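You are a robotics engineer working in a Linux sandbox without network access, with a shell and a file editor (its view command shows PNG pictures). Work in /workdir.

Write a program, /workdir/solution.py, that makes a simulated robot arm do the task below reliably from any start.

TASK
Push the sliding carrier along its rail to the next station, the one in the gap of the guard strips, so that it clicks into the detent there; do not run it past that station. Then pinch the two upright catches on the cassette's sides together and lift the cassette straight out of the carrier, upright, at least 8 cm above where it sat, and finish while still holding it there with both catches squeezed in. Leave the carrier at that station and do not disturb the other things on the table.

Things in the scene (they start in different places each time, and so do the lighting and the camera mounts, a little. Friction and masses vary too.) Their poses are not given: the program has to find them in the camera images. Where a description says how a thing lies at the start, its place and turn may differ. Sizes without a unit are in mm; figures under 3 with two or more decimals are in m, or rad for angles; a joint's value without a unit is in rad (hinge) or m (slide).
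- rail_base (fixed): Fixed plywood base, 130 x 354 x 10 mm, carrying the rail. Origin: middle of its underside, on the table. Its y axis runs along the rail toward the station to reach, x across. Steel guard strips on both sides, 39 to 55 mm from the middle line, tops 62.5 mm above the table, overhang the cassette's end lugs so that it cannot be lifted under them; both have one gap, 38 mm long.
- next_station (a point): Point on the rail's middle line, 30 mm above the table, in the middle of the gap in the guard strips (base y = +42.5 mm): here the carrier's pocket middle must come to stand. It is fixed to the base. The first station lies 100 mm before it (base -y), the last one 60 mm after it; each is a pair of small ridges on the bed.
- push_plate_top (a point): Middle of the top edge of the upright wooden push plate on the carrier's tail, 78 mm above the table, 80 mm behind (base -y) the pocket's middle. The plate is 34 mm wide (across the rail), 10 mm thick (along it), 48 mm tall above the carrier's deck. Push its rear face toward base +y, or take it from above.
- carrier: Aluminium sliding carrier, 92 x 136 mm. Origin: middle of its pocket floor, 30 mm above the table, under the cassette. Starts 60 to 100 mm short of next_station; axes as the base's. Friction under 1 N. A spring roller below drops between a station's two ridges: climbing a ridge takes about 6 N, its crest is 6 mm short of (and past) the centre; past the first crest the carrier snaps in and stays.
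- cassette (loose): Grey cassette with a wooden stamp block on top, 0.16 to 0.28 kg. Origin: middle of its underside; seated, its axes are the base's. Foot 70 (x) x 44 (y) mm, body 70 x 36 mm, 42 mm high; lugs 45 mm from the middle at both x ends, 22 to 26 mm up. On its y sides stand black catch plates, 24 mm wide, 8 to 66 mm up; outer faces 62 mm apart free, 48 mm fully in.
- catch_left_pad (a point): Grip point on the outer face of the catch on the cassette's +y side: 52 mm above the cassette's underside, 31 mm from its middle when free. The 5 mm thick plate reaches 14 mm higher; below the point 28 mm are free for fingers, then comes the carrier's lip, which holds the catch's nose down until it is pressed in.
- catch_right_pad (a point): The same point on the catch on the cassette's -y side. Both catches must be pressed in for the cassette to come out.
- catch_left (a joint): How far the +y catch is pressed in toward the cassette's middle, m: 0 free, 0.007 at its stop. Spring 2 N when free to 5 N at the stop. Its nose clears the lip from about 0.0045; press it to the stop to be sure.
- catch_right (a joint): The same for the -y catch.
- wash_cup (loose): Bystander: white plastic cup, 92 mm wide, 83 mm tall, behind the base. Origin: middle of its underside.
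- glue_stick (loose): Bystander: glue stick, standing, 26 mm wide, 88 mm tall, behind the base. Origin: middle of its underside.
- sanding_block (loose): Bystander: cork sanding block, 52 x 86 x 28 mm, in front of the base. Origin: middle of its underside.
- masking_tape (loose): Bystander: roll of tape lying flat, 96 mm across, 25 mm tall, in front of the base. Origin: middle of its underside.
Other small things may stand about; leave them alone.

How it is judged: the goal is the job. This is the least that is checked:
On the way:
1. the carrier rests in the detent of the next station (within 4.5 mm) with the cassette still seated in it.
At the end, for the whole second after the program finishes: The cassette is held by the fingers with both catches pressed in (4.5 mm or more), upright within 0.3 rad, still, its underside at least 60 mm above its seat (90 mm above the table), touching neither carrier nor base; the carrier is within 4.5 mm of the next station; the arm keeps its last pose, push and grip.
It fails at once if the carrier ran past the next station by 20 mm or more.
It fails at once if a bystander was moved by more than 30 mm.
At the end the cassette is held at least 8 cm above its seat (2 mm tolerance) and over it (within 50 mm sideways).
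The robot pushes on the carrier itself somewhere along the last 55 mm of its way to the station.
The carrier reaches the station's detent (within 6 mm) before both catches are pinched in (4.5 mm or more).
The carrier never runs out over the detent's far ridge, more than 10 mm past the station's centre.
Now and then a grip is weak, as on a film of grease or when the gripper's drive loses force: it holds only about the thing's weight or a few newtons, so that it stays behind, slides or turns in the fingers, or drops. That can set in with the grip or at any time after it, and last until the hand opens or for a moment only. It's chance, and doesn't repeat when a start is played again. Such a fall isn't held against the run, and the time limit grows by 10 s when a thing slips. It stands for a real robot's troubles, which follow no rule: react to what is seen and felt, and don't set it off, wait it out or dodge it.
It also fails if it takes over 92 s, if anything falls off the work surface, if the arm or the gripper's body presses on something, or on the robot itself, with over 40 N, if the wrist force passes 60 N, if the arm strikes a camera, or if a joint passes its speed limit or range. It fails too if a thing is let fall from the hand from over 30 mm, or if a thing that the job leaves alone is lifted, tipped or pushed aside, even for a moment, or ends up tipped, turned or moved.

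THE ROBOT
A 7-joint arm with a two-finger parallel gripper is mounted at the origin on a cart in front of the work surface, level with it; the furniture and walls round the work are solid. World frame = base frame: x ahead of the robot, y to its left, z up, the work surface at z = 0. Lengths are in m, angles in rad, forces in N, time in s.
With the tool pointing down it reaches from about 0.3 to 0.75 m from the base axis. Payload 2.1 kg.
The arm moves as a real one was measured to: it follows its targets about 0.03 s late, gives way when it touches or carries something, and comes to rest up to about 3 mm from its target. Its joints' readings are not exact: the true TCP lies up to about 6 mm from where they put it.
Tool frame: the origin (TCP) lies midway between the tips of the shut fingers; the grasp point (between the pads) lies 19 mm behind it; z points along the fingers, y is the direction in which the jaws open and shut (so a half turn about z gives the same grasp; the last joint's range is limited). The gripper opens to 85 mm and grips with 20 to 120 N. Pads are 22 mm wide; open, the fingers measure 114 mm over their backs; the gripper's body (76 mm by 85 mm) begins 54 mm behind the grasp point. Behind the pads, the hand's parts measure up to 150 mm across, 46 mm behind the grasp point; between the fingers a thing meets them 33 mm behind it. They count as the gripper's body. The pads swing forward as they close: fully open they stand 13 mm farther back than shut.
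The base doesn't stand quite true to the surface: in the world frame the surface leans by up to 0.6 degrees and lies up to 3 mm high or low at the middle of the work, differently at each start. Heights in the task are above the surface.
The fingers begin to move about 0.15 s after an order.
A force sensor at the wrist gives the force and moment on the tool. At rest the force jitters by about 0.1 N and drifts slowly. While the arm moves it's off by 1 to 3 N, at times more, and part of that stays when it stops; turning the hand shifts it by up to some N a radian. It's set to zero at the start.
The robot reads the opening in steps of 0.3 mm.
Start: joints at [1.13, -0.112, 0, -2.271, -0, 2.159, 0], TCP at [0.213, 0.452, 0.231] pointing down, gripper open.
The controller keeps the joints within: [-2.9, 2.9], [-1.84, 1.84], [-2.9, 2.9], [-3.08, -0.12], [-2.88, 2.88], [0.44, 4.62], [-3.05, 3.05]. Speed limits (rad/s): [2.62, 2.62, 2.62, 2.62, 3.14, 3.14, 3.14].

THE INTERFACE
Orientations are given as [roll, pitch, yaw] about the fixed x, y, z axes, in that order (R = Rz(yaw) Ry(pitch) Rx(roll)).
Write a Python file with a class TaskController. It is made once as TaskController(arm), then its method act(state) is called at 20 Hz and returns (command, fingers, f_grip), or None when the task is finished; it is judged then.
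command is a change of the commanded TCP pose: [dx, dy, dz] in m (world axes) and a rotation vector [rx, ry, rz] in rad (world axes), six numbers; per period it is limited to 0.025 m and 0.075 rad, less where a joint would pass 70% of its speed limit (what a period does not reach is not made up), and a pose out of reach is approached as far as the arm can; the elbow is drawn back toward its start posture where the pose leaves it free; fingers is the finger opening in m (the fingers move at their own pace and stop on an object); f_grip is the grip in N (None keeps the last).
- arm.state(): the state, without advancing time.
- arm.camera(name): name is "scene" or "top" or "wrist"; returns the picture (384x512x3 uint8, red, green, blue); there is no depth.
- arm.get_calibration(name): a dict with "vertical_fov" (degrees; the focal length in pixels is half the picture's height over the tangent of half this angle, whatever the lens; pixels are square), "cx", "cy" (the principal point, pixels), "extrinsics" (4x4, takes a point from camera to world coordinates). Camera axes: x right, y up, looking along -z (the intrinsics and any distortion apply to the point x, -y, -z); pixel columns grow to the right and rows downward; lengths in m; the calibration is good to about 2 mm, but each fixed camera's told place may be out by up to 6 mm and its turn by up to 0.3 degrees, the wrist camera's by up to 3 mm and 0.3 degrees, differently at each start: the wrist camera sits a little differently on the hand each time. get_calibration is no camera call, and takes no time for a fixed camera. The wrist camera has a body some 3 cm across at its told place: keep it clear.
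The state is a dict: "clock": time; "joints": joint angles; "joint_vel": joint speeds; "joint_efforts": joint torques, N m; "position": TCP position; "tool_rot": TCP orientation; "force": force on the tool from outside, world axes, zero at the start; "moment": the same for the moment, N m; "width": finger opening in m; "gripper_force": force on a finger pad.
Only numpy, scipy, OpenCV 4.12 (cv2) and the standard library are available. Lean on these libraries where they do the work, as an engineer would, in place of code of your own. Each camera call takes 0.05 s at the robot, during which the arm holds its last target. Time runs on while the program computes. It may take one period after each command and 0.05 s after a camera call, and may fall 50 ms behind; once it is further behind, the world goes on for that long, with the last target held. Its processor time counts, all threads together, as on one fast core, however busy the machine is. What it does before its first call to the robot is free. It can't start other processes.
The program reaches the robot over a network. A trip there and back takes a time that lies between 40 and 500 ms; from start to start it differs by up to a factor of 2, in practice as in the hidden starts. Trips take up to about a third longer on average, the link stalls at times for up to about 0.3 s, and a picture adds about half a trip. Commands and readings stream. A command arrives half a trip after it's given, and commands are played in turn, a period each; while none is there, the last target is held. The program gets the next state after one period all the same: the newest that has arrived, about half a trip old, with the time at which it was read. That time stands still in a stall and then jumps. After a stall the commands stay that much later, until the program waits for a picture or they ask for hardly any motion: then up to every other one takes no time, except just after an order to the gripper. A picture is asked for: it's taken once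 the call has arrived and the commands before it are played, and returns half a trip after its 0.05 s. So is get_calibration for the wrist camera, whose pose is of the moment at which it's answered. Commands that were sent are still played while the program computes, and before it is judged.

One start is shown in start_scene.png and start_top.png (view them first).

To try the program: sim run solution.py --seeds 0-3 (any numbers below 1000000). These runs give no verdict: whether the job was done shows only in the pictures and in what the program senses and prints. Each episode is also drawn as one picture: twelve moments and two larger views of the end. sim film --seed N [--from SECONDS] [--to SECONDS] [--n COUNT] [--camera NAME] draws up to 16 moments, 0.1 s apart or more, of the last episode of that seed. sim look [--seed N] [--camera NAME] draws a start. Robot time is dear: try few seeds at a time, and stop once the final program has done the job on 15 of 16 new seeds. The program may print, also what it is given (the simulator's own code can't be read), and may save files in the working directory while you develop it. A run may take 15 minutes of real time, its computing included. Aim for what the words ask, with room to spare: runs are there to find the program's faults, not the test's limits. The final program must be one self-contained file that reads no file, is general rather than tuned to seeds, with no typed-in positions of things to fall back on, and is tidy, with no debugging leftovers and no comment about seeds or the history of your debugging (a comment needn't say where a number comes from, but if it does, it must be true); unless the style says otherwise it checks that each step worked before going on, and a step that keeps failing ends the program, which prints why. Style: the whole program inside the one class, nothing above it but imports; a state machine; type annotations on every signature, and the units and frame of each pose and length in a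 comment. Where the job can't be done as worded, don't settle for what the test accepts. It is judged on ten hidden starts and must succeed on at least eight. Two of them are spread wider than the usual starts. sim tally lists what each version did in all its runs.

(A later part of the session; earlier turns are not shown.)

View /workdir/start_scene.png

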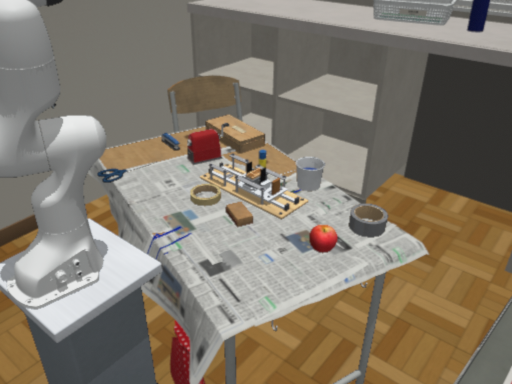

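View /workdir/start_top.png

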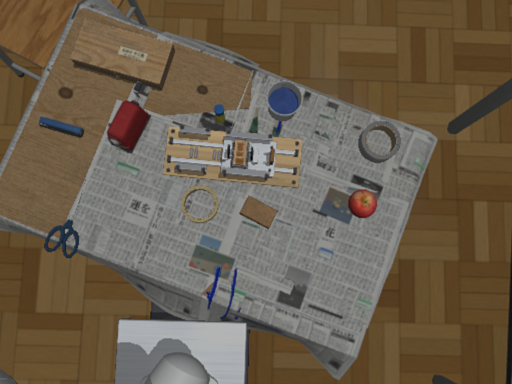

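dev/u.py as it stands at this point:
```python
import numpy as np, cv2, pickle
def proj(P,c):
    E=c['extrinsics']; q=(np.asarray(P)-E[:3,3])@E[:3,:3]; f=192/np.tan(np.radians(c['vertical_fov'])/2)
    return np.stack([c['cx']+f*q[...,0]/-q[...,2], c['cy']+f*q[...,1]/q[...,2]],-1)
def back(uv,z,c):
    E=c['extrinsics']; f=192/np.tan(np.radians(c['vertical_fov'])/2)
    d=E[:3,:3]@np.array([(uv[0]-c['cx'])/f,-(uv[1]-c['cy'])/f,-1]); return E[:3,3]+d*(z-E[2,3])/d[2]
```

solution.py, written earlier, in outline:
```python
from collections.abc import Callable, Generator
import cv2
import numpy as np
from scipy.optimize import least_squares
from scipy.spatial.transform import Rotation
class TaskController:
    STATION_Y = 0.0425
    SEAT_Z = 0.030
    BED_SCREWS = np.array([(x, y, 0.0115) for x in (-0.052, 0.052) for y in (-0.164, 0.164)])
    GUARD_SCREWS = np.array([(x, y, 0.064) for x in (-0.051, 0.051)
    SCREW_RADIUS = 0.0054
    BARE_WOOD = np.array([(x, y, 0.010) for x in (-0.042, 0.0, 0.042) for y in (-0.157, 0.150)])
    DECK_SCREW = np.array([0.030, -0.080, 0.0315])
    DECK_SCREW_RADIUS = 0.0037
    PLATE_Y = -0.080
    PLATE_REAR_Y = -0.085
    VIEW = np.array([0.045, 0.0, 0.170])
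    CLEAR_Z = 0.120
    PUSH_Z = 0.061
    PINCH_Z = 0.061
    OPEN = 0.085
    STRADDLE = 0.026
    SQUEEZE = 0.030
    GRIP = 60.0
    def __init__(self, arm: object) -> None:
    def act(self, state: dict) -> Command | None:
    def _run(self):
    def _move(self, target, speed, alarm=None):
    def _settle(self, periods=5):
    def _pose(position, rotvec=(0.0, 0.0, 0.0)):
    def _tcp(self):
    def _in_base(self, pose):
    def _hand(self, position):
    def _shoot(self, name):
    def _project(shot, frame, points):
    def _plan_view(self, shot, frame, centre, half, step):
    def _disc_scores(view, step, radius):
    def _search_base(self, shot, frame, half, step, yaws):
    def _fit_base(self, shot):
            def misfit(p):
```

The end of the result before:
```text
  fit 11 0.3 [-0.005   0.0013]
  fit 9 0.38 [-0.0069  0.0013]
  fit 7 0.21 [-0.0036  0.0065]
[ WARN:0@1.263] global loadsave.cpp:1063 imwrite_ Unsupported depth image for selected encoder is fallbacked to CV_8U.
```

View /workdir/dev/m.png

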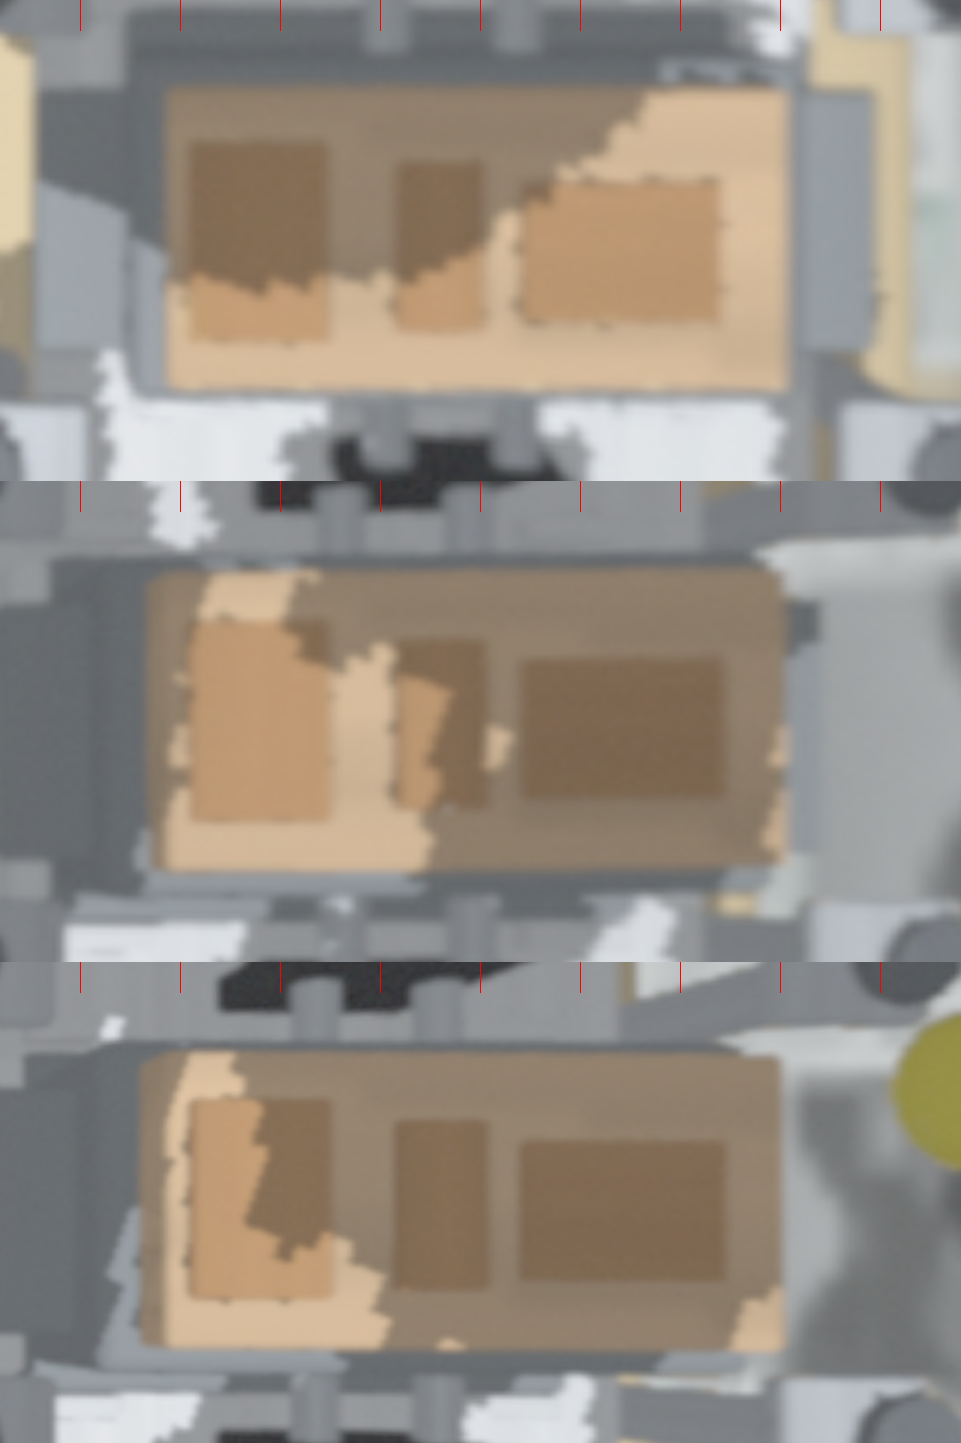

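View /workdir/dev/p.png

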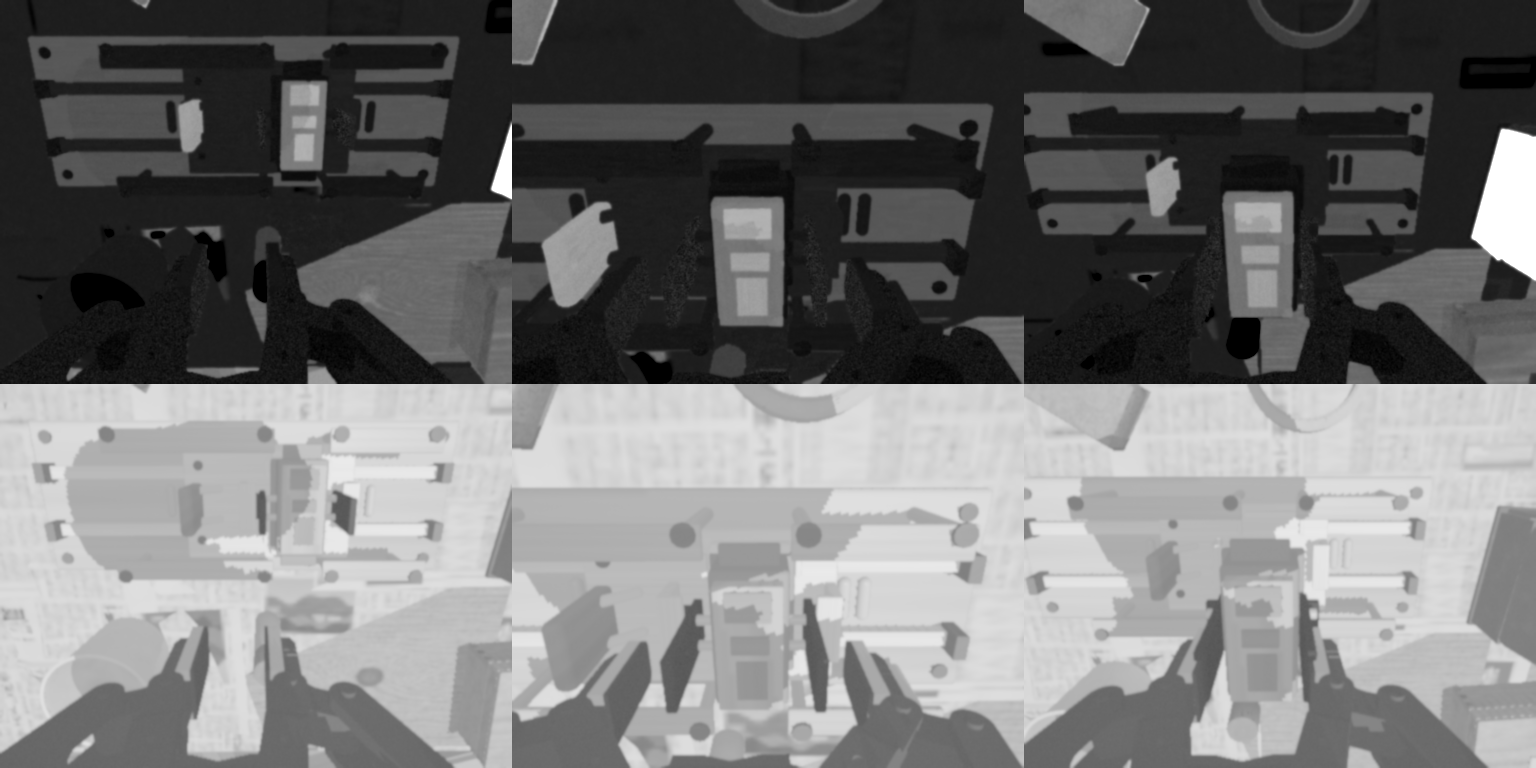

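```bash
cd /workdir; cat > solution.py <<'E'
from collections import Counter
from collections.abc import Callable, Generator
from typing import Any

import cv2
import numpy as np
from numpy.typing import ArrayLike
from scipy.ndimage import map_coordinates
from scipy.optimize import least_squares
from scipy.spatial.transform import Rotation


class TaskController:
    """Push the carrier into the next station, then pinch the cassette and lift it out.

    A state machine: each state is a generator that yields robot commands and returns
    the name of the next state.

        FIND -> LOOK -> SLIDE -> LOOK -> CLICK -> LOOK -> AIM -> PINCH -> LIFT -> DONE
        after a slip or a snag: PINCH or LIFT -> (PUT_BACK) -> RELEASE -> LOOK

    Units are m, rad, N and s unless noted. A pose is a 4x4 matrix. Frames:
        world     the robot's base frame, z up
        base      middle of the rail base's underside, y along the rail, z up
        cassette  middle of the cassette's underside, axes as the base's when seated
        hand      at the TCP, z up along the fingers, y from jaw to jaw; its axes are
                  the base's while the hand works on the rail
    A shot is a camera's calibration dict with its RGB picture added under "picture".
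    """

    Command = tuple[np.ndarray, float, float]  # TCP step (m, rad; world), opening (m), grip (N)
    State = Generator[Command, None, str]

    # Rail base: m, base frame.
    STATION_Y = 0.0425
    SEAT_Z = 0.030
    BED_SCREWS = np.array([(x, y, 0.0115) for x in (-0.052, 0.052) for y in (-0.164, 0.164)])
    GUARD_SCREWS = np.array([(x, y, 0.064) for x in (-0.051, 0.051)
                             for y in (-0.0905, 0.0165, 0.0685, 0.1335)])
    BARE_WOOD = np.array([(x, y, 0.010) for x in (-0.042, 0.0, 0.042) for y in (-0.157, 0.150)])
    SCREW_RADIUS = 0.0054

    # Carrier: m, base frame, but y counted from the pocket's middle.
    DECK_SCREWS = np.array([(x, -0.0792, 0.0315) for x in (-0.030, 0.030)])
    DECK_SCREW_RADIUS = 0.0037
    PLATE_Y = -0.080
    PLATE_REAR_Y = -0.085

    # Stamp face: m, cassette frame. Patches are (x from, x to, half width, relative redness).
    STAMP_Z = 0.0425
    STAMP_PATCHES = ((-0.031, 0.031, 0.015, 1.0), (-0.029, -0.015, 0.010, 1.5),
                     (-0.0085, 0.0005, 0.0085, 1.5), (0.004, 0.024, 0.007, 1.5))

    # Places of the TCP: m, base frame.
    VIEW = np.array([0.045, 0.0, 0.170])       # the wrist camera sees the whole base
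    SIDE_VIEW = np.array([0.0, 0.075, 0.170])  # second view of a cassette that is off its seat
    CLEAR_Z = 0.120                            # the fingers pass over everything on the rail
    PUSH_Z = 0.061                             # the pads overlap the push plate's top

    # Lengths: m.
    PINCH_Z = 0.029      # TCP above the cassette's underside, cassette frame
    PAD_SWING = 0.003    # the pads move along the fingers as they press the catches in
    PAUSE_SHORT = 0.022  # the carrier pauses this far before the station, clear of the ridge
    IN_DETENT = 0.003    # along the rail from the station's centre
    FREE_RISE = 0.015    # along base z: brings the noses past the lips, the lugs into the gap
    FULL_RISE = 0.097    # along base z, above the seat
    LEAST_RISE = 0.086   # along base z, above the seat

    # Finger openings: m.
    OPEN = 0.085
    STRADDLE = 0.026  # round the push plate, leaving the carrier free to snap ahead
    SQUEEZE = 0.030
    PINCHED = (0.038, 0.050)  # readings with both catches pressed home

    GRIP = 40.0   # N
    BUMP = 14.0   # N, a change of the wrist force that no free move or ridge explains
    RATE = 20     # commands per s
    MOST_VISITS = {"FIND": 3, "LOOK": 12, "SLIDE": 3, "CLICK": 3, "AIM": 5}

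    def __init__(self, arm: Any) -> None:
        cv2.setNumThreads(1)
        self.arm = arm
        self.now: dict = {}            # newest robot state
        self.goal = np.eye(4)          # commanded tool pose, world
        self.fingers = self.OPEN       # commanded opening, m
        self.rest_force = np.zeros(3)  # wrist force with a free, empty hand: N, world
        self.tool = np.eye(4)          # tool pose in the hand frame
        self.base = np.eye(4)          # base pose, world
        self.carrier_y = 0.0           # pocket's middle: m, base frame
        self.felt_y: float | None = None  # the same, as told by the pushing pad
        self.bias = 0.0                # felt minus seen: m, along base y
        self.rest = np.eye(4)          # cassette pose where it is picked up, base frame
        self.seated = True             # whether that is its seat
        self.pick = np.eye(4)          # hand pose when pinched, base frame
        self.held = np.eye(4)          # cassette pose when pinched, hand frame
        self.slip = np.eye(4)          # the cassette's motion since then, hand frame
        self.trouble = ""              # the latest thing that went wrong
        self.machine = self._run()

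    def act(self, state: dict) -> Command | None:
        self.now = state
        return next(self.machine, None)

    # ------------------------------------------------------------------ states

    def _run(self) -> Generator[Command, None, None]:
        states = {"FIND": self._find, "LOOK": self._look, "SLIDE": self._slide,
                  "CLICK": self._click, "AIM": self._aim, "PINCH": self._pinch,
                  "LIFT": self._lift, "PUT_BACK": self._put_back, "RELEASE": self._release}
        self.goal = self._tool_pose()
        visits: Counter[str] = Counter()
        name = "FIND"
        while name in states:
            visits[name] += 1
            if visits[name] > self.MOST_VISITS.get(name, np.inf):
                break
            name = yield from states[name]()
        if name != "DONE":
            print(f"Giving up at {name}: {self.trouble or 'the step makes no progress'}")

    def _setback(self, trouble: str, next_state: str) -> str:
        self.trouble = trouble
        print(f"{self.now['clock']:.1f} s: {trouble}")
        return next_state

    def _find(self) -> State:
        """Find the base in the top picture and bring the hand above it."""
        reach = self._pose((0.525, 0.0, 0.0))  # middle of the arm's reach, world
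        self.base, score = self._search_base(self._shoot("top"), reach, (0.38, 0.60), 0.002,
                                             np.radians(np.arange(0.0, 360.0, 1.5)))
        if score < 4.8:
            yield from self._settle()
            return self._setback("the rail base is not to be seen from above", "FIND")
        # Of the two equal grasps, take the one with the camera on the robot's side.
        self.tool = self._pose((0, 0, 0), (np.pi, 0, 0) if self.base[0, 0] > 0 else (0, np.pi, 0))
        self.fingers = self.STRADDLE
        yield from self._move(self._pose(self.VIEW + (0.0, 0.0, 0.05)), 0.3)
        return "LOOK"

    def _look(self) -> State:
        """Measure base and carrier with the wrist camera and choose the next step."""
        yield from self._move(self._pose(self.VIEW), 0.12)
        yield from self._settle()
        self.rest_force = self.now["force"]
        shot = self._shoot("wrist")
        base = self._fit_base(shot, self.base)
        if base is None:
            rough, _ = self._search_base(shot, self.base, (0.11, 0.22), 0.001,
                                         np.radians(np.arange(-5.0, 5.1, 0.5)))
            base = self._fit_base(shot, rough)
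        if base is None:
            return self._setback("the wrist camera cannot make out the rail base", "FIND")
        self.base = base
        carrier_y = self._find_carrier(shot, base)
        if carrier_y is None:
            return self._setback("the wrist camera cannot make out the carrier", "LOOK")
        self.carrier_y = carrier_y
        # Touch against sight gives the camera's mounting error, unless the carrier rolled on.
        if self.felt_y is not None and abs(self.felt_y - carrier_y) < 0.006:
            self.bias = self.felt_y - carrier_y
        self.felt_y = None

        short = self.STATION_Y - carrier_y  # m, along the rail
        print(f"{self.now['clock']:.1f} s: carrier {-1000 * short:+.1f} mm from the station")
        if short < -self.IN_DETENT:
            return self._setback("the carrier stands past the station", "FAILED")
        if short <= self.IN_DETENT:
            return "AIM"
        return "SLIDE" if short > self.PAUSE_SHORT + 0.012 else "CLICK"

    def _slide(self) -> State:
        """Push the carrier to just before the ridge and note where the pad feels it."""
        if ((yield from self._straddle_plate())
                and (yield from self._push_to(self.STATION_Y - self.PAUSE_SHORT, 0.028))):
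            self.felt_y = self._felt_carrier()
        else:
            self._setback("the hand was blocked while sliding the carrier", "LOOK")
        yield from self._leave_plate()
        return "LOOK"

    def _click(self) -> State:
        """Push the carrier over the ridge; if the arm gives way instead, lean in a bit more."""
        clicked = False
        if (yield from self._straddle_plate()):
            for lean in (-0.001, 0.001, 0.003, 0.005):  # m, along the rail from the station
                if not (yield from self._push_to(self.STATION_Y + lean, 0.012)):
                    break
                clicked = self._felt_carrier() - self.bias > self.STATION_Y - 0.004
                if clicked:
                    break
        yield from self._leave_plate()
        return "LOOK" if clicked else self._setback("the carrier did not click in", "LOOK")

    def _aim(self) -> State:
        """Check that the cassette is in its seat, or else find how it lies."""
        self.fingers = self.OPEN
        seat = self._pose((0.0, self.carrier_y, self.SEAT_Z))  # base frame
        shots = [self._shoot("wrist")]
        offset, match = self._fit_cassette(shots, self.base @ seat, (0, 1, 2))
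        self.seated = match > 0.8 and np.linalg.norm(offset[:3, 3]) < 0.005
        if self.seated:
            self.rest = seat
            return "PINCH"
        yield from self._move(self._pose(self.SIDE_VIEW), 0.12)
        yield from self._settle()
        shots.append(self._shoot("wrist"))
        rest = self._search_cassette(shots)
        if rest is None:
            return self._setback("the cassette is not to be seen face up near its seat", "LOOK")
        if self._tilt(rest) > 0.75:
            return self._setback("the cassette lies too tilted to be pinched", "FAILED")
        self.rest = rest
        return "PINCH"

    def _pinch(self) -> State:
        """Come down round the catches and press them in."""
        # Hand poses, base frame.
        grasp = self._pose((0.0, self.bias, 0.0)) @ self.rest @ self._up(self.PINCH_Z)
        self.pick = grasp @ self._up(self.PAD_SWING)
        yield from self._move(grasp @ self._up(0.055), 0.1)
        yield from self._settle()
        if not (yield from self._guarded_move(grasp, 0.045, self._bumped)):
            return self._setback("the fingers met something above the catches", "RELEASE")
        self.fingers = self.SQUEEZE
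        yield from self._move(self.pick, 0.005)
        yield from self._settle()
        if not self._pinched():
            return self._setback("the catches are not pressed home", "RELEASE")
        self.held = self._up(-self.PINCH_Z - self.PAD_SWING)
        offset = self._measure_slip(self._shoot("wrist"))
        if offset is None:
            return self._setback("the cassette is not between the fingers", "RELEASE")
        self.held = offset @ self.held
        return "LIFT"

    def _lift(self) -> State:
        """Draw the cassette free, then raise it, checking the hold after each leg."""
        # Hand poses (base frame) with their speeds (m/s).
        top = self._pose((0.0, self.carrier_y + self.bias,
                          self.SEAT_Z + self.PINCH_Z + self.PAD_SWING + self.FULL_RISE))
        legs = [(self._up(self.FREE_RISE) @ self.pick, 0.02), (top, 0.06)]
        if not self.seated:
            legs.insert(1, (self._up(3 * self.FREE_RISE) @ self.pick, 0.04))
        for pose, speed in legs:
            smooth = yield from self._guarded_move(pose, speed, self._hold_disturbed)
            shot = self._shoot("wrist")
            slip = self._measure_slip(shot)
            if slip is None or self.now["width"] < self.PINCHED[0]:
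                return self._setback("the cassette slipped out of the fingers", "RELEASE")
            self.slip = slip
            if np.linalg.norm(slip[:3, 3]) > 0.003 or self._tilt(slip) > 0.08:
                return self._setback("the cassette slid in the fingers", "PUT_BACK")
            if not smooth:
                return self._setback("the grip gave way or the cassette snagged", "PUT_BACK")

        cassette = self._hand_pose() @ self.slip @ self.held  # base frame
        rise = cassette[2, 3] - self.SEAT_Z  # m
        if rise < self.LEAST_RISE or self._tilt(cassette) > 0.2:
            return self._setback("the cassette hangs low or askew", "PUT_BACK")
        carrier_y = self._find_carrier(shot, self.base)
        if carrier_y is not None and abs(carrier_y - self.STATION_Y) > 0.004:
            return self._setback("the carrier left the station", "PUT_BACK")
        yield self._command(np.zeros(6))
        if not self._pinched():
            return self._setback("the grip gave way", "PUT_BACK")
        print(f"{self.now['clock']:.1f} s: holding the cassette {1000 * rise:.0f} mm above its "
              f"seat, tilted {self._tilt(cassette):.2f} rad")
        return "DONE"

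    def _put_back(self) -> State:
        """Set the cassette down where it was picked up, allowing for how it has slipped."""
        if self.now["width"] > self.PINCHED[0]:
            yield from self._guarded_move(self.pick @ np.linalg.inv(self.slip), 0.06, self._landed)
        return "RELEASE"

    def _release(self) -> State:
        """Open the hand and back it out along the fingers."""
        self.fingers = self.OPEN
        yield from self._move(self._hand_pose(), 0.05)
        yield from self._settle()
        hand = self._hand_pose()
        yield from self._move(hand @ self._up(max(self.VIEW[2] - 0.02 - hand[2, 3], 0.0)), 0.08)
        return "LOOK"

    # ----------------------------------------------------------------- pushing

    def _straddle_plate(self) -> Generator[Command, None, bool]:
        """Lower the fingers on either side of the push plate; False if they are blocked."""
        self.fingers = self.STRADDLE
        y = self.carrier_y + self.PLATE_Y + self.bias  # m, base frame
        yield from self._move(self._pose((0.0, y, self.CLEAR_Z)), 0.11)
        return (yield from self._guarded_move(self._pose((0.0, y, self.PUSH_Z)), 0.05,
                                              self._bumped))

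    def _push_to(self, carrier_y: float, speed: float) -> Generator[Command, None, bool]:
        """Push the pocket's middle to carrier_y (m, base frame) with the rear pad, in m/s."""
        y = carrier_y + self.PLATE_REAR_Y + self.STRADDLE / 2 + self.bias  # TCP: m, base frame
        return (yield from self._guarded_move(self._pose((0.0, y, self.PUSH_Z)), speed,
                                              self._bumped))

    def _leave_plate(self) -> Generator[Command, None, None]:
        y = self._hand_pose()[1, 3] - 0.006  # pad drawn off the plate: m, base frame
        yield from self._move(self._pose((0.0, y, self._hand_pose()[2, 3])), 0.015)
        yield from self._move(self._pose((0.0, y, self.CLEAR_Z)), 0.08)

    def _felt_carrier(self) -> float:
        """The pocket's middle (m, base y) if the rear pad touches the push plate."""
        return self._hand_pose()[1, 3] - self.now["width"] / 2 - self.PLATE_REAR_Y

    # -------------------------------------------------------- motion and touch

    def _command(self, step: np.ndarray) -> Command:
        return step, self.fingers, self.GRIP

    def _move(self, hand: np.ndarray, speed: float,
              alarm: Callable[[], bool] | None = None) -> Generator[Command, None, bool]:
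        """Go straight to a hand pose (base frame) at a mean speed in m/s; False on an alarm."""
        target = self.base @ hand @ self.tool  # tool pose, world
        shift = target[:3, 3] - self.goal[:3, 3]  # m, world
        turn = Rotation.from_matrix(target[:3, :3] @ self.goal[:3, :3].T).as_rotvec()  # rad, world
        seconds = max(np.linalg.norm(shift) / speed, np.linalg.norm(turn) / 0.6, 0.3)
        phase = np.linspace(0.0, 1.0, int(np.ceil(seconds * self.RATE)) + 1)
        for share in np.diff(phase ** 2 * (3 - 2 * phase)):
            if alarm is not None and alarm():
                return False
            self.goal[:3, 3] += share * shift
            self.goal[:3, :3] = Rotation.from_rotvec(share * turn).as_matrix() @ self.goal[:3, :3]
            yield self._command(share * np.r_[shift, turn])
        return True

    def _guarded_move(self, hand: np.ndarray, speed: float,
                      alarm: Callable[[], bool]) -> Generator[Command, None, bool]:
        """As _move, but come to rest, so that the alarm is also asked about the move's end."""
        arrived = yield from self._move(hand, speed, alarm)
        yield from self._settle()
        return arrived and not alarm()

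    def _settle(self) -> Generator[Command, None, None]:
        """Wait until all commands have been played and the arm stands still."""
        for _ in range(5):
            yield self._command(np.zeros(6))
        self.arm.get_calibration("wrist")  # answered only after the commands before it
        for _ in range(self.RATE):
            yield self._command(np.zeros(6))
            if np.abs(self.now["joint_vel"]).max() < 0.008:  # rad/s
                break

    def _bumped(self) -> bool:
        return np.linalg.norm(self.now["force"] - self.rest_force) > self.BUMP

    def _pinched(self) -> bool:
        return (self.PINCHED[0] < self.now["width"] < self.PINCHED[1]
                and self.now["gripper_force"] > self.GRIP / 2)

    def _hold_disturbed(self) -> bool:
        return self._bumped() or not self._pinched()

    def _landed(self) -> bool:
        """Whether a cassette on its way down has met something or left the fingers."""
        return self._bumped() or self.now["width"] < self.PINCHED[0]

    # ------------------------------------------------------------------- poses

    @staticmethod
    def _pose(position: ArrayLike, rotvec: ArrayLike = (0.0, 0.0, 0.0)) -> np.ndarray:
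        """Pose from a position (m) and a rotation vector (rad), in the caller's frame."""
        pose = np.eye(4)
        pose[:3, :3] = Rotation.from_rotvec(rotvec).as_matrix()
        pose[:3, 3] = position
        return pose

    def _up(self, height: float) -> np.ndarray:
        """A shift by height (m) along z."""
        return self._pose((0.0, 0.0, height))

    @staticmethod
    def _tilt(pose: np.ndarray) -> float:
        """Angle (rad) between a pose's z axis and that of the frame it is given in."""
        return float(np.arccos(np.clip(pose[2, 2], -1.0, 1.0)))

    def _tool_pose(self) -> np.ndarray:
        """Measured tool pose, world."""
        turn = Rotation.from_euler("xyz", self.now["tool_rot"])
        return self._pose(self.now["position"], turn.as_rotvec())

    def _hand_pose(self) -> np.ndarray:
        """Measured hand pose, base frame."""
        return np.linalg.inv(self.base) @ self._tool_pose() @ np.linalg.inv(self.tool)

    # ------------------------------------------------------------------ vision

    def _shoot(self, camera: str) -> dict:
        picture = self.arm.camera(camera).astype(np.float32)
        return dict(self.arm.get_calibration(camera), picture=picture)

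    @staticmethod
    def _project(shot: dict, frame: np.ndarray, points: np.ndarray) -> np.ndarray:
        """Pixels (column, row) of points (m) given in a frame whose world pose is passed."""
        to_camera = np.linalg.inv(shot["extrinsics"]) @ frame
        seen = points @ to_camera[:3, :3].T + to_camera[:3, 3]  # m, camera frame
        focal = shot["picture"].shape[0] / 2 / np.tan(np.radians(shot["vertical_fov"]) / 2)
        return seen[..., :2] / seen[..., 2:] * (-focal, focal) + (shot["cx"], shot["cy"])

    @staticmethod
    def _grid(centre: ArrayLike, half: tuple[float, float], step: float) -> np.ndarray:
        """Level grid of points round a centre, columns along x: m, in the centre's frame."""
        x, y = np.meshgrid(*(np.arange(-round(h / step), round(h / step) + 1) for h in half))
        return np.dstack([x, y, np.zeros_like(x)]) * step + centre

    def _plan_view(self, shot: dict, frame: np.ndarray, grid: np.ndarray) -> np.ndarray:
        """The picture resampled on a grid (m) in a frame whose world pose is passed."""
        pixels = self._project(shot, frame, grid).astype(np.float32)
        view = cv2.remap(shot["picture"], pixels, None, cv2.INTER_CUBIC,
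                         borderMode=cv2.BORDER_REPLICATE)
        return np.maximum(view, 0)

    @staticmethod
    def _redness(picture: np.ndarray) -> np.ndarray:
        """Log ratio of red to blue: high on wood, near zero on metal, in light or shade."""
        return np.log((picture[..., 0] + 8) / (picture[..., 2] + 8))

    @staticmethod
    def _disc_scores(view: np.ndarray, step: float, radius: float) -> np.ndarray:
        """How well (up to 1) a dark disc is centred on each cell; step and radius in m."""
        dy, dx = np.gradient(np.log(view.mean(axis=2) + 5), step * 1000)  # per mm
        size = np.hypot(dx, dy) + 0.1
        cells = int(1.5 * radius / step) + 1
        y, x = np.mgrid[-cells:cells + 1, -cells:cells + 1] * step  # m from the disc's centre
        distance = np.hypot(x, y) + 1e-9
        rim = np.exp(-0.5 * ((distance - radius) / max(0.0005, step / 2)) ** 2)
        rim /= rim.sum() * distance
        return cv2.filter2D(dx / size, -1, rim * x) + cv2.filter2D(dy / size, -1, rim * y)

    def _search_base(self, shot: dict, frame: np.ndarray, half: tuple[float, float],
                     step: float, yaws: np.ndarray) -> tuple[np.ndarray, float]:
        """Best base pose (world) by its screws and bare wood, and the score of that pose.

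        The search covers +-half (m) in steps (m), and the yaws (rad), about a frame (world).
        """
        border = int(0.18 / step)  # cells, a little over half the base's length
        layers = []
        for marks in (self.BED_SCREWS, self.GUARD_SCREWS, self.BARE_WOOD):
            view = self._plan_view(shot, frame, self._grid((0.0, 0.0, marks[0, 2]), half, step))
            if marks is self.BARE_WOOD:
                scores = np.clip(self._redness(view), 0.0, 0.4) * 0.6
            else:
                scores = cv2.dilate(self._disc_scores(view, step, self.SCREW_RADIUS), None)
            layers.append((marks, np.pad(scores.astype(np.float32), border)))
        places = self._grid((0.0, 0.0, 0.0), half, step)
        rows, cols = places.shape[:2]
        best, best_score = frame, -np.inf
        for yaw in yaws:
            total = np.zeros((rows, cols), np.float32)
            for marks, scores in layers:
                cells = np.rint(Rotation.from_euler("z", yaw).apply(marks) / step).astype(int)
                for col, row, _ in cells + border:
                    total += scores[row:row + rows, col:col + cols]
            _, score, _, (col, row) = cv2.minMaxLoc(total)
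            if score > best_score:
                best, best_score = frame @ self._pose(places[row, col], (0.0, 0.0, yaw)), score
        return best, best_score

    def _fit_base(self, shot: dict, base: np.ndarray) -> np.ndarray | None:
        """Refine a base pose (world) on the screw heads; None if they do not bear it out."""
        def misfit(change: np.ndarray) -> np.ndarray:
            """Pixel errors after a change (m, rad; base frame), and a pull toward level."""
            pose = base @ self._pose(change[:3], change[3:])
            errors = self._project(shot, pose, np.array(screws)) - pixels
            return np.r_[errors.ravel(), 30 * pose[:2, 2]]

        step = 0.00025  # m
        for reach in (0.005, 0.002):  # m, round each screw's expected place
            screws, pixels = [], []
            for screw in np.vstack([self.BED_SCREWS, self.GUARD_SCREWS]):
                grid = self._grid(screw, (0.014, 0.014), step)
                scores = self._disc_scores(self._plan_view(shot, base, grid), step,
                                           self.SCREW_RADIUS)
                near = np.linalg.norm(grid - screw, axis=2) < reach
                _, score, _, (col, row) = cv2.minMaxLoc(scores, near.astype(np.uint8))
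                if score > 0.5:
                    screws.append(screw)
                    pixels.append(self._project(shot, base, grid[row, col]))
            if len(screws) < 8:
                return None
            fit = least_squares(misfit, np.zeros(6), loss="soft_l1", f_scale=0.4, x_scale="jac")
            base = base @ self._pose(fit.x[:3], fit.x[3:])
        return base if np.median(np.abs(fit.fun)) < 0.6 else None

    def _find_carrier(self, shot: dict, base: np.ndarray) -> float | None:
        """The pocket's middle (m, base y) by the two deck screws, given the base pose (world)."""
        step = 0.00025  # m
        profiles = []
        for screw in self.DECK_SCREWS:
            grid = self._grid(screw, (0.008, 0.085), step)
            scores = self._disc_scores(self._plan_view(shot, base, grid), step,
                                       self.DECK_SCREW_RADIUS)
            profiles.append(scores[:, np.abs(grid[0, :, 0] - screw[0]) < 0.0011].max(axis=1))
        profile = np.mean(profiles, axis=0)
        row = np.argmax(profile)
        return float(grid[row, 0, 1] - screw[1]) if profile[row] > 0.45 else None

    def _stamp_pattern(self, points: np.ndarray, blur: float) -> np.ndarray:
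        """Relative redness at points (m, cassette frame), edges softened over blur (m)."""
        x, y = points[..., 0], points[..., 1]
        pattern = np.zeros_like(x)
        for start, end, half, redness in self.STAMP_PATCHES:
            depth = np.minimum(np.minimum(x - start, end - x), half - np.abs(y))  # m inside
            pattern += (redness - pattern) * (1 + np.tanh(depth / blur)) / 2
        return pattern

    def _fit_cassette(self, shots: list[dict], guess: np.ndarray,
                      free: tuple[int, ...]) -> tuple[np.ndarray, float]:
        """Refine a cassette pose (world) on the stamp face.

        free picks from (x, y, z, roll, pitch, yaw). Returns the pose found, in the
        guess's frame, and its correlation with the stamp's pattern.
        """
        def offset(values: np.ndarray) -> np.ndarray:
            change = np.zeros(6)  # m and rad, about the stamp's middle
            change[list(free)] = values
            return (self._up(self.STAMP_Z) @ self._pose(change[:3], change[3:])
                    @ self._up(-self.STAMP_Z))

        def unit(values: np.ndarray) -> np.ndarray:
            return (values - values.mean()) / (values.std() + 1e-6)

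        def misfit(values: np.ndarray) -> np.ndarray:
            pose = guess @ offset(values)
            return np.concatenate([
                unit(map_coordinates(image, self._project(shot, pose, points).T[::-1],
                                     order=1, mode="nearest")) - pattern
                for shot, image in zip(shots, images)])

        points = self._grid((0.0, 0.0, self.STAMP_Z), (0.030, 0.018), 0.001).reshape(-1, 3)
        values = np.zeros(len(free))
        for sigma, blur in ((3.0, 0.002), (1.0, 0.0008)):  # pixels, m
            images = [cv2.GaussianBlur(self._redness(shot["picture"]), (0, 0), sigma).astype(float)
                      for shot in shots]
            pattern = unit(self._stamp_pattern(points, blur))
            fit = least_squares(misfit, values, x_scale=[0.002 if i < 3 else 0.05 for i in free],
                                ftol=1e-4, max_nfev=20)
            values = fit.x
        return offset(values), 1 - np.mean(fit.fun ** 2) / 2

    def _match_stamp(self, shot: dict, frames: list[np.ndarray], reach: float) -> np.ndarray:
        """Rough cassette pose (world): the best of the frames (world), slid up to reach (m)."""
        step = 0.0015  # m
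        face = self._grid((0.0, 0.0, self.STAMP_Z), (0.0345, 0.018), step)
        pattern = self._stamp_pattern(face, 0.001).astype(np.float32)
        grid = self._grid((0.0, 0.0, self.STAMP_Z), (0.0345 + reach, 0.018 + reach), step)
        best, best_score = frames[0], -np.inf
        for frame in frames:
            view = self._redness(self._plan_view(shot, frame, grid))
            scores = cv2.matchTemplate(view, pattern, cv2.TM_CCOEFF_NORMED)
            _, score, _, (col, row) = cv2.minMaxLoc(scores)
            if score > best_score:
                best, best_score = frame @ self._pose(grid[row, col] - face[0, 0]), score
        return best

    def _search_cassette(self, shots: list[dict]) -> np.ndarray | None:
        """Pose (base frame) of a cassette that lies off its seat; None if it is not found."""
        best, best_match = None, 0.8
        for rise in (0.0, 0.015, 0.030, -0.020):  # m above the seat
            frames = [self.base @ self._pose((0.0, self.carrier_y, self.SEAT_Z + rise), (0, 0, yaw))
                      @ self._pose((0.0, 0.0, 0.0), (roll, pitch, 0.0))
                      for yaw in np.linspace(-0.9, 0.9, 13)
                      for roll in (-0.45, 0.0, 0.45) for pitch in (-0.45, 0.0, 0.45)]
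            guess = self._match_stamp(shots[0], frames, 0.06)
            offset, match = self._fit_cassette(shots, guess, (0, 1, 2, 3, 4, 5))
            if match > best_match:
                best, best_match = np.linalg.inv(self.base) @ guess @ offset, match
        return best

    def _measure_slip(self, shot: dict) -> np.ndarray | None:
        """The cassette's motion (hand frame) away from self.held; None if it is not in the hand."""
        hand = self.base @ self._hand_pose()  # world
        frames = [hand @ self._up(-drop) @ self.held for drop in np.arange(0.0, 0.031, 0.005)]
        guess = self._match_stamp(shot, frames, 0.009)
        offset, match = self._fit_cassette([shot], guess, (0, 1, 2, 4))
        if match < 0.75:
            return None
        return np.linalg.inv(hand) @ guess @ offset @ np.linalg.inv(self.held)
E
cat >> dev/wrap.txt <<'E'
    def _fit_cassette(s,shots,guess,free):
        o,m=super()._fit_cassette(shots,guess,free); p=np.linalg.inv(s.base)@guess@o
        print('   cas',len(free),round(m,3),(p[:3,3]*1e3).round(1),Rotation.from_matrix(p[:3,:3]).as_rotvec().round(3),'w',round(s.now['width']*1e3,1),'g',round(s.now['gripper_force']),'F',(s.now['force']-s.rest_force).round(1),'bias',round(s.bias*1e3,1)); return o,m
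    def _measure_slip(s,shot):
        p=super()._measure_slip(shot)
        if p is not None: print('     slip',(p[:3,3]*1e3).round(1),round(s._tilt(p),3),'carrier',s._find_carrier(shot,s.base))
        return p
E
cat solution.py dev/wrap.txt > dev/logged.py; sim run dev/logged.py --seeds 1-4
```

```text
seed 1: ran (37.05 s, 0.97 s of it while the program computed)
  peaks (forces smoothed over 0.04 s; joint_speed as a share of its limit): {'wrist_N': 12.79, 'joint_speed': 0.26}
  printed:
    4.2 s: carrier -82.5 mm from the station
    14.2 s: carrier -23.5 mm from the station
    23.3 s: carrier +1.0 mm from the station
       cas 3 0.955 [-1.5 42.6 34. ] [ 0.  0. -0.] w 26.1 g 0 F [0. 0. 0.] bias 1.3
       cas 4 0.986 [-0.9 42.9 30.3] [-0.     0.022  0.   ] w 43.3 g 45 F [ 0.2 -0.2  2.7] bias 1.3
         slip [-1.  -2.1 -1.3] 0.025 carrier 0.043750000000000004
       cas 4 0.983 [-1.4 43.2 41.8] [-0.001  0.021  0.   ] w 43.3 g 44 F [-0.1 -0.2 -2.4] bias 1.3
         slip [ 0.2  0.  -0.3] 0.002 carrier 0.043750000000000004
       cas 4 0.984 [ -1.7  42.6 124.2] [-0.003  0.024 -0.   ] w 43.3 g 44 F [ 0.  -0.3 -2.2] bias 1.3
         slip [ 0.1  0.  -0.1] 0.001 carrier 0.043250000000000004
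    35.4 s: holding the cassette 94 mm above its seat, tilted 0.02 rad
    log 207f12
seed 2: ran (35.31 s, 0.72 s of it while the program computed)
  peaks (forces smoothed over 0.04 s; joint_speed as a share of its limit): {'wrist_N': 11.86, 'joint_speed': 0.31}
  printed:
    4.2 s: carrier -70.0 mm from the station
    13.4 s: carrier -20.3 mm from the station
    22.1 s: carrier +1.0 mm from the station
       cas 3 0.989 [-0.3 43.1 32.5] [-0.  0. -0.] w 26.1 g 0 F [0. 0. 0.] bias -1.5
       cas 4 0.984 [-0.2 42.7 30.8] [-0.001  0.019 -0.   ] w 43.6 g 44 F [-0.3  0.3  2.2] bias -1.5
         slip [ 0.2  0.5 -0.7] 0.02 carrier 0.043750000000000004
       cas 4 0.981 [-0.5 42.5 41.9] [-0.002  0.022 -0.001] w 43.6 g 43 F [-0.2  0.2 -2.8] bias -1.5
         slip [ 0.1 -0.  -0.3] 0.003 carrier 0.043750000000000004
       cas 4 0.968 [  0.7  42.2 122.7] [-0.002  0.015 -0.002] w 43.6 g 43 F [-0.2  0.4 -2.8] bias -1.5
         slip [ 1.1 -0.3 -1.9] 0.004 carrier 0.043750000000000004
    33.8 s: holding the cassette 93 mm above its seat, tilted 0.01 rad
    log e2b059
seed 3: stopped at 92.01 s: out of time (92.01 s, 1.42 s of it while the program computed)
  peaks (forces smoothed over 0.04 s; joint_speed as a share of its limit): {'wrist_N': 14.38, 'joint_speed': 0.32}
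  printed:
    4.6 s: carrier -82.0 mm from the station
    14.3 s: carrier -21.2 mm from the station
    23.4 s: carrier +1.0 mm from the station
       cas 3 0.987 [-0.4 42.9 32.2] [0. 0. 0.] w 26.1 g 0 F [0. 0. 0.] bias -0.7
       cas 4 0.989 [-0.3 42.8 30.1] [-0.002  0.027  0.001] w 43.3 g 44 F [-0.2 -0.1  2.1] bias -0.7
         slip [ 0.4  0.1 -1.4] 0.028 carrier 0.044
       cas 4 0.988 [-0.4 43.1 42.1] [-0.002  0.026  0.   ] w 43.3 g 42 F [-0.1 -0.1 -2.3] bias -0.7
         slip [ 0.  -0.  -0.2] 0.001 carrier 0.043750000000000004
       cas 4 0.958 [ -0.   42.2 120. ] [-0.003  0.057 -0.   ] w 43.3 g 42 F [-0.1  0.2 -2.3] bias -0.7
         slip [ 1.6 -0.6 -4. ] 0.029 carrier 0.043250000000000004
    34.5 s: the cassette slid in the fingers
    40.8 s: carrier +1.0 mm from the station
       cas 3 0.986 [-0.8 43.  32. ] [-0. -0. -0.] w 84.9 g 0 F [0. 0. 0.] bias -0.7
       cas 4 0.989 [-0.5 43.3 30. ] [ 0.     0.021 -0.   ] w 43.3 g 44 F [ 0.3 -0.1  2.1] bias -0.7
         slip [-0.2  0.1 -1.4] 0.023 carrier 0.043750000000000004
       cas 4 0.988 [-1.  43.6 42.1] [0.001 0.026 0.   ] w 43.3 g 43 F [ 0.4 -0.2 -2.4] bias -0.7
         slip [-0.1 -0.   0. ] 0.005 carrier 0.043750000000000004
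       cas 4 0.958 [ -0.2  43.3 120.5] [0.001 0.055 0.   ] w 43.3 g 43 F [ 0.3  0.  -2.3] bias -0.7
         slip [ 1.4 -0.6 -3.9] 0.034 carrier 0.043250000000000004
    52.2 s: the cassette slid in the fingers
    58.4 s: carrier +1.0 mm from the station
       cas 3 0.987 [-0.5 42.9 32.2] [0. 0. 0.] w 84.9 g 0 F [0. 0. 0.] bias -0.7
       cas 4 0.989 [-0.4 43.2 30.2] [ 0.     0.022 -0.   ] w 43.3 g 44 F [-0.3 -0.4  3.6] bias -0.7
         slip [-0.2  0.1 -1.6] 0.025 carrier 0.043750000000000004
       cas 4 0.988 [-0.6 43.5 41.7] [0.001 0.021 0.   ] w 43.3 g 42 F [-0.  -0.  -2.3] bias -0.7
         slip [ 0.   0.  -0.1] 0.001 carrier 0.043500000000000004
       cas 4 0.958 [-1.000e-01  4.330e+01  1.202e+02] [0.001 0.055 0.   ] w 43.3 g 42 F [-0.1 -0.1 -2.3] bias -0.7
         slip [ 1.5 -0.6 -4. ] 0.032 carrier 0.043250000000000004
    69.7 s: the cassette slid in the fingers
    75.9 s: carrier +1.3 mm from the station
       cas 3 0.986 [-0.5 43.  32.1] [-0. -0.  0.] w 84.9 g 0 F [0. 0. 0.] bias -0.7
       cas 4 0.989 [-0.1 43.4 30.1] [0.    0.021 0.   ] w 43.3 g 44 F [0.3 0.1 2.2] bias -0.7
         slip [ 0.2  0.1 -1.4] 0.024 carrier 0.043750000000000004
       cas 4 0.988 [-0.3 43.7 42.1] [0.    0.021 0.   ] w 43.3 g 43 F [ 0.1  0.2 -2.3] bias -0.7
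         slip [-0.   0.   0.1] 0.0 carrier 0.043750000000000004
       cas 4 0.957 [1.000e-01 4.350e+01 1.202e+02] [0.001 0.06  0.   ] w 43.3 g 43 F [ 0.1  0.3 -2.4] bias -0.7
         slip [ 1.3 -0.6 -3.9] 0.039 carrier 0.043250000000000004
    87.1 s: the cassette slid in the fingers
seed 4: ran (35.71 s, 0.84 s of it while the program computed)
  peaks (forces smoothed over 0.04 s; joint_speed as a share of its limit): {'wrist_N': 11.63, 'joint_speed': 0.28}
  printed:
    4.2 s: carrier -84.2 mm from the station
    13.9 s: carrier -21.0 mm from the station
    22.7 s: carrier +0.8 mm from the station
       cas 3 0.985 [ 0.9 43.4 30.4] [-0. -0. -0.] w 26.1 g 0 F [0. 0. 0.] bias -0.9
       cas 4 0.988 [ 0.1 42.5 29.8] [-0.001  0.017 -0.001] w 43.9 g 45 F [-0.1 -0.3  2.8] bias -0.9
         slip [ 0.4 -0.2 -1.8] 0.019 carrier 0.044
       cas 4 0.985 [-0.1 42.4 41. ] [-0.002  0.017 -0.002] w 43.9 g 43 F [ 0.1  0.1 -2.6] bias -0.9
         slip [ 0.1  0.1 -0.2] 0.0 carrier 0.044
       cas 4 0.97 [ -0.3  42.  121.4] [-0.002  0.046 -0.002] w 43.9 g 43 F [ 0.  -0.  -2.3] bias -0.9
         slip [ 0.8 -0.2 -2.3] 0.029 carrier 0.043500000000000004
    34.1 s: holding the cassette 91 mm above its seat, tilted 0.05 rad
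    log 776d4c
seed 1 drawn, picture: /workdir/pics/film_8_1.png
seed 2 drawn, picture: /workdir/pics/film_8_2.png
seed 3 drawn, picture: /workdir/pics/film_8_3.png
seed 4 drawn, picture: /workdir/pics/film_8_4.png
4 run
```

```bash
cd /workdir; cat > dev/t3.py <<'E'
import sys;sys.path.insert(0,'.')
from u import *
from solution import TaskController as T
t=T(None); rows=[]
for tag in ('207f12','e2b059','776d4c'):
    L,S,B=pickle.load(open(f'dev/log/{tag}.pkl','rb')); r=[]
    for i,sl in ((-4,np.s_[40:220,240:370]),(-2,np.s_[160:340,170:300]),(-1,np.s_[160:340,170:300])):
        p=S[i][0]['picture'][sl]; r+=[p[...,::-1],np.dstack([np.clip(t._redness(p.astype('f4'))*160+50,0,255).astype('u1')]*3)]
    rows.append(np.hstack(r))
cv2.imwrite('dev/m.png',cv2.resize(np.vstack(rows),None,fx=2,fy=2))
E
python3 dev/t3.py
```

View /workdir/dev/m.png

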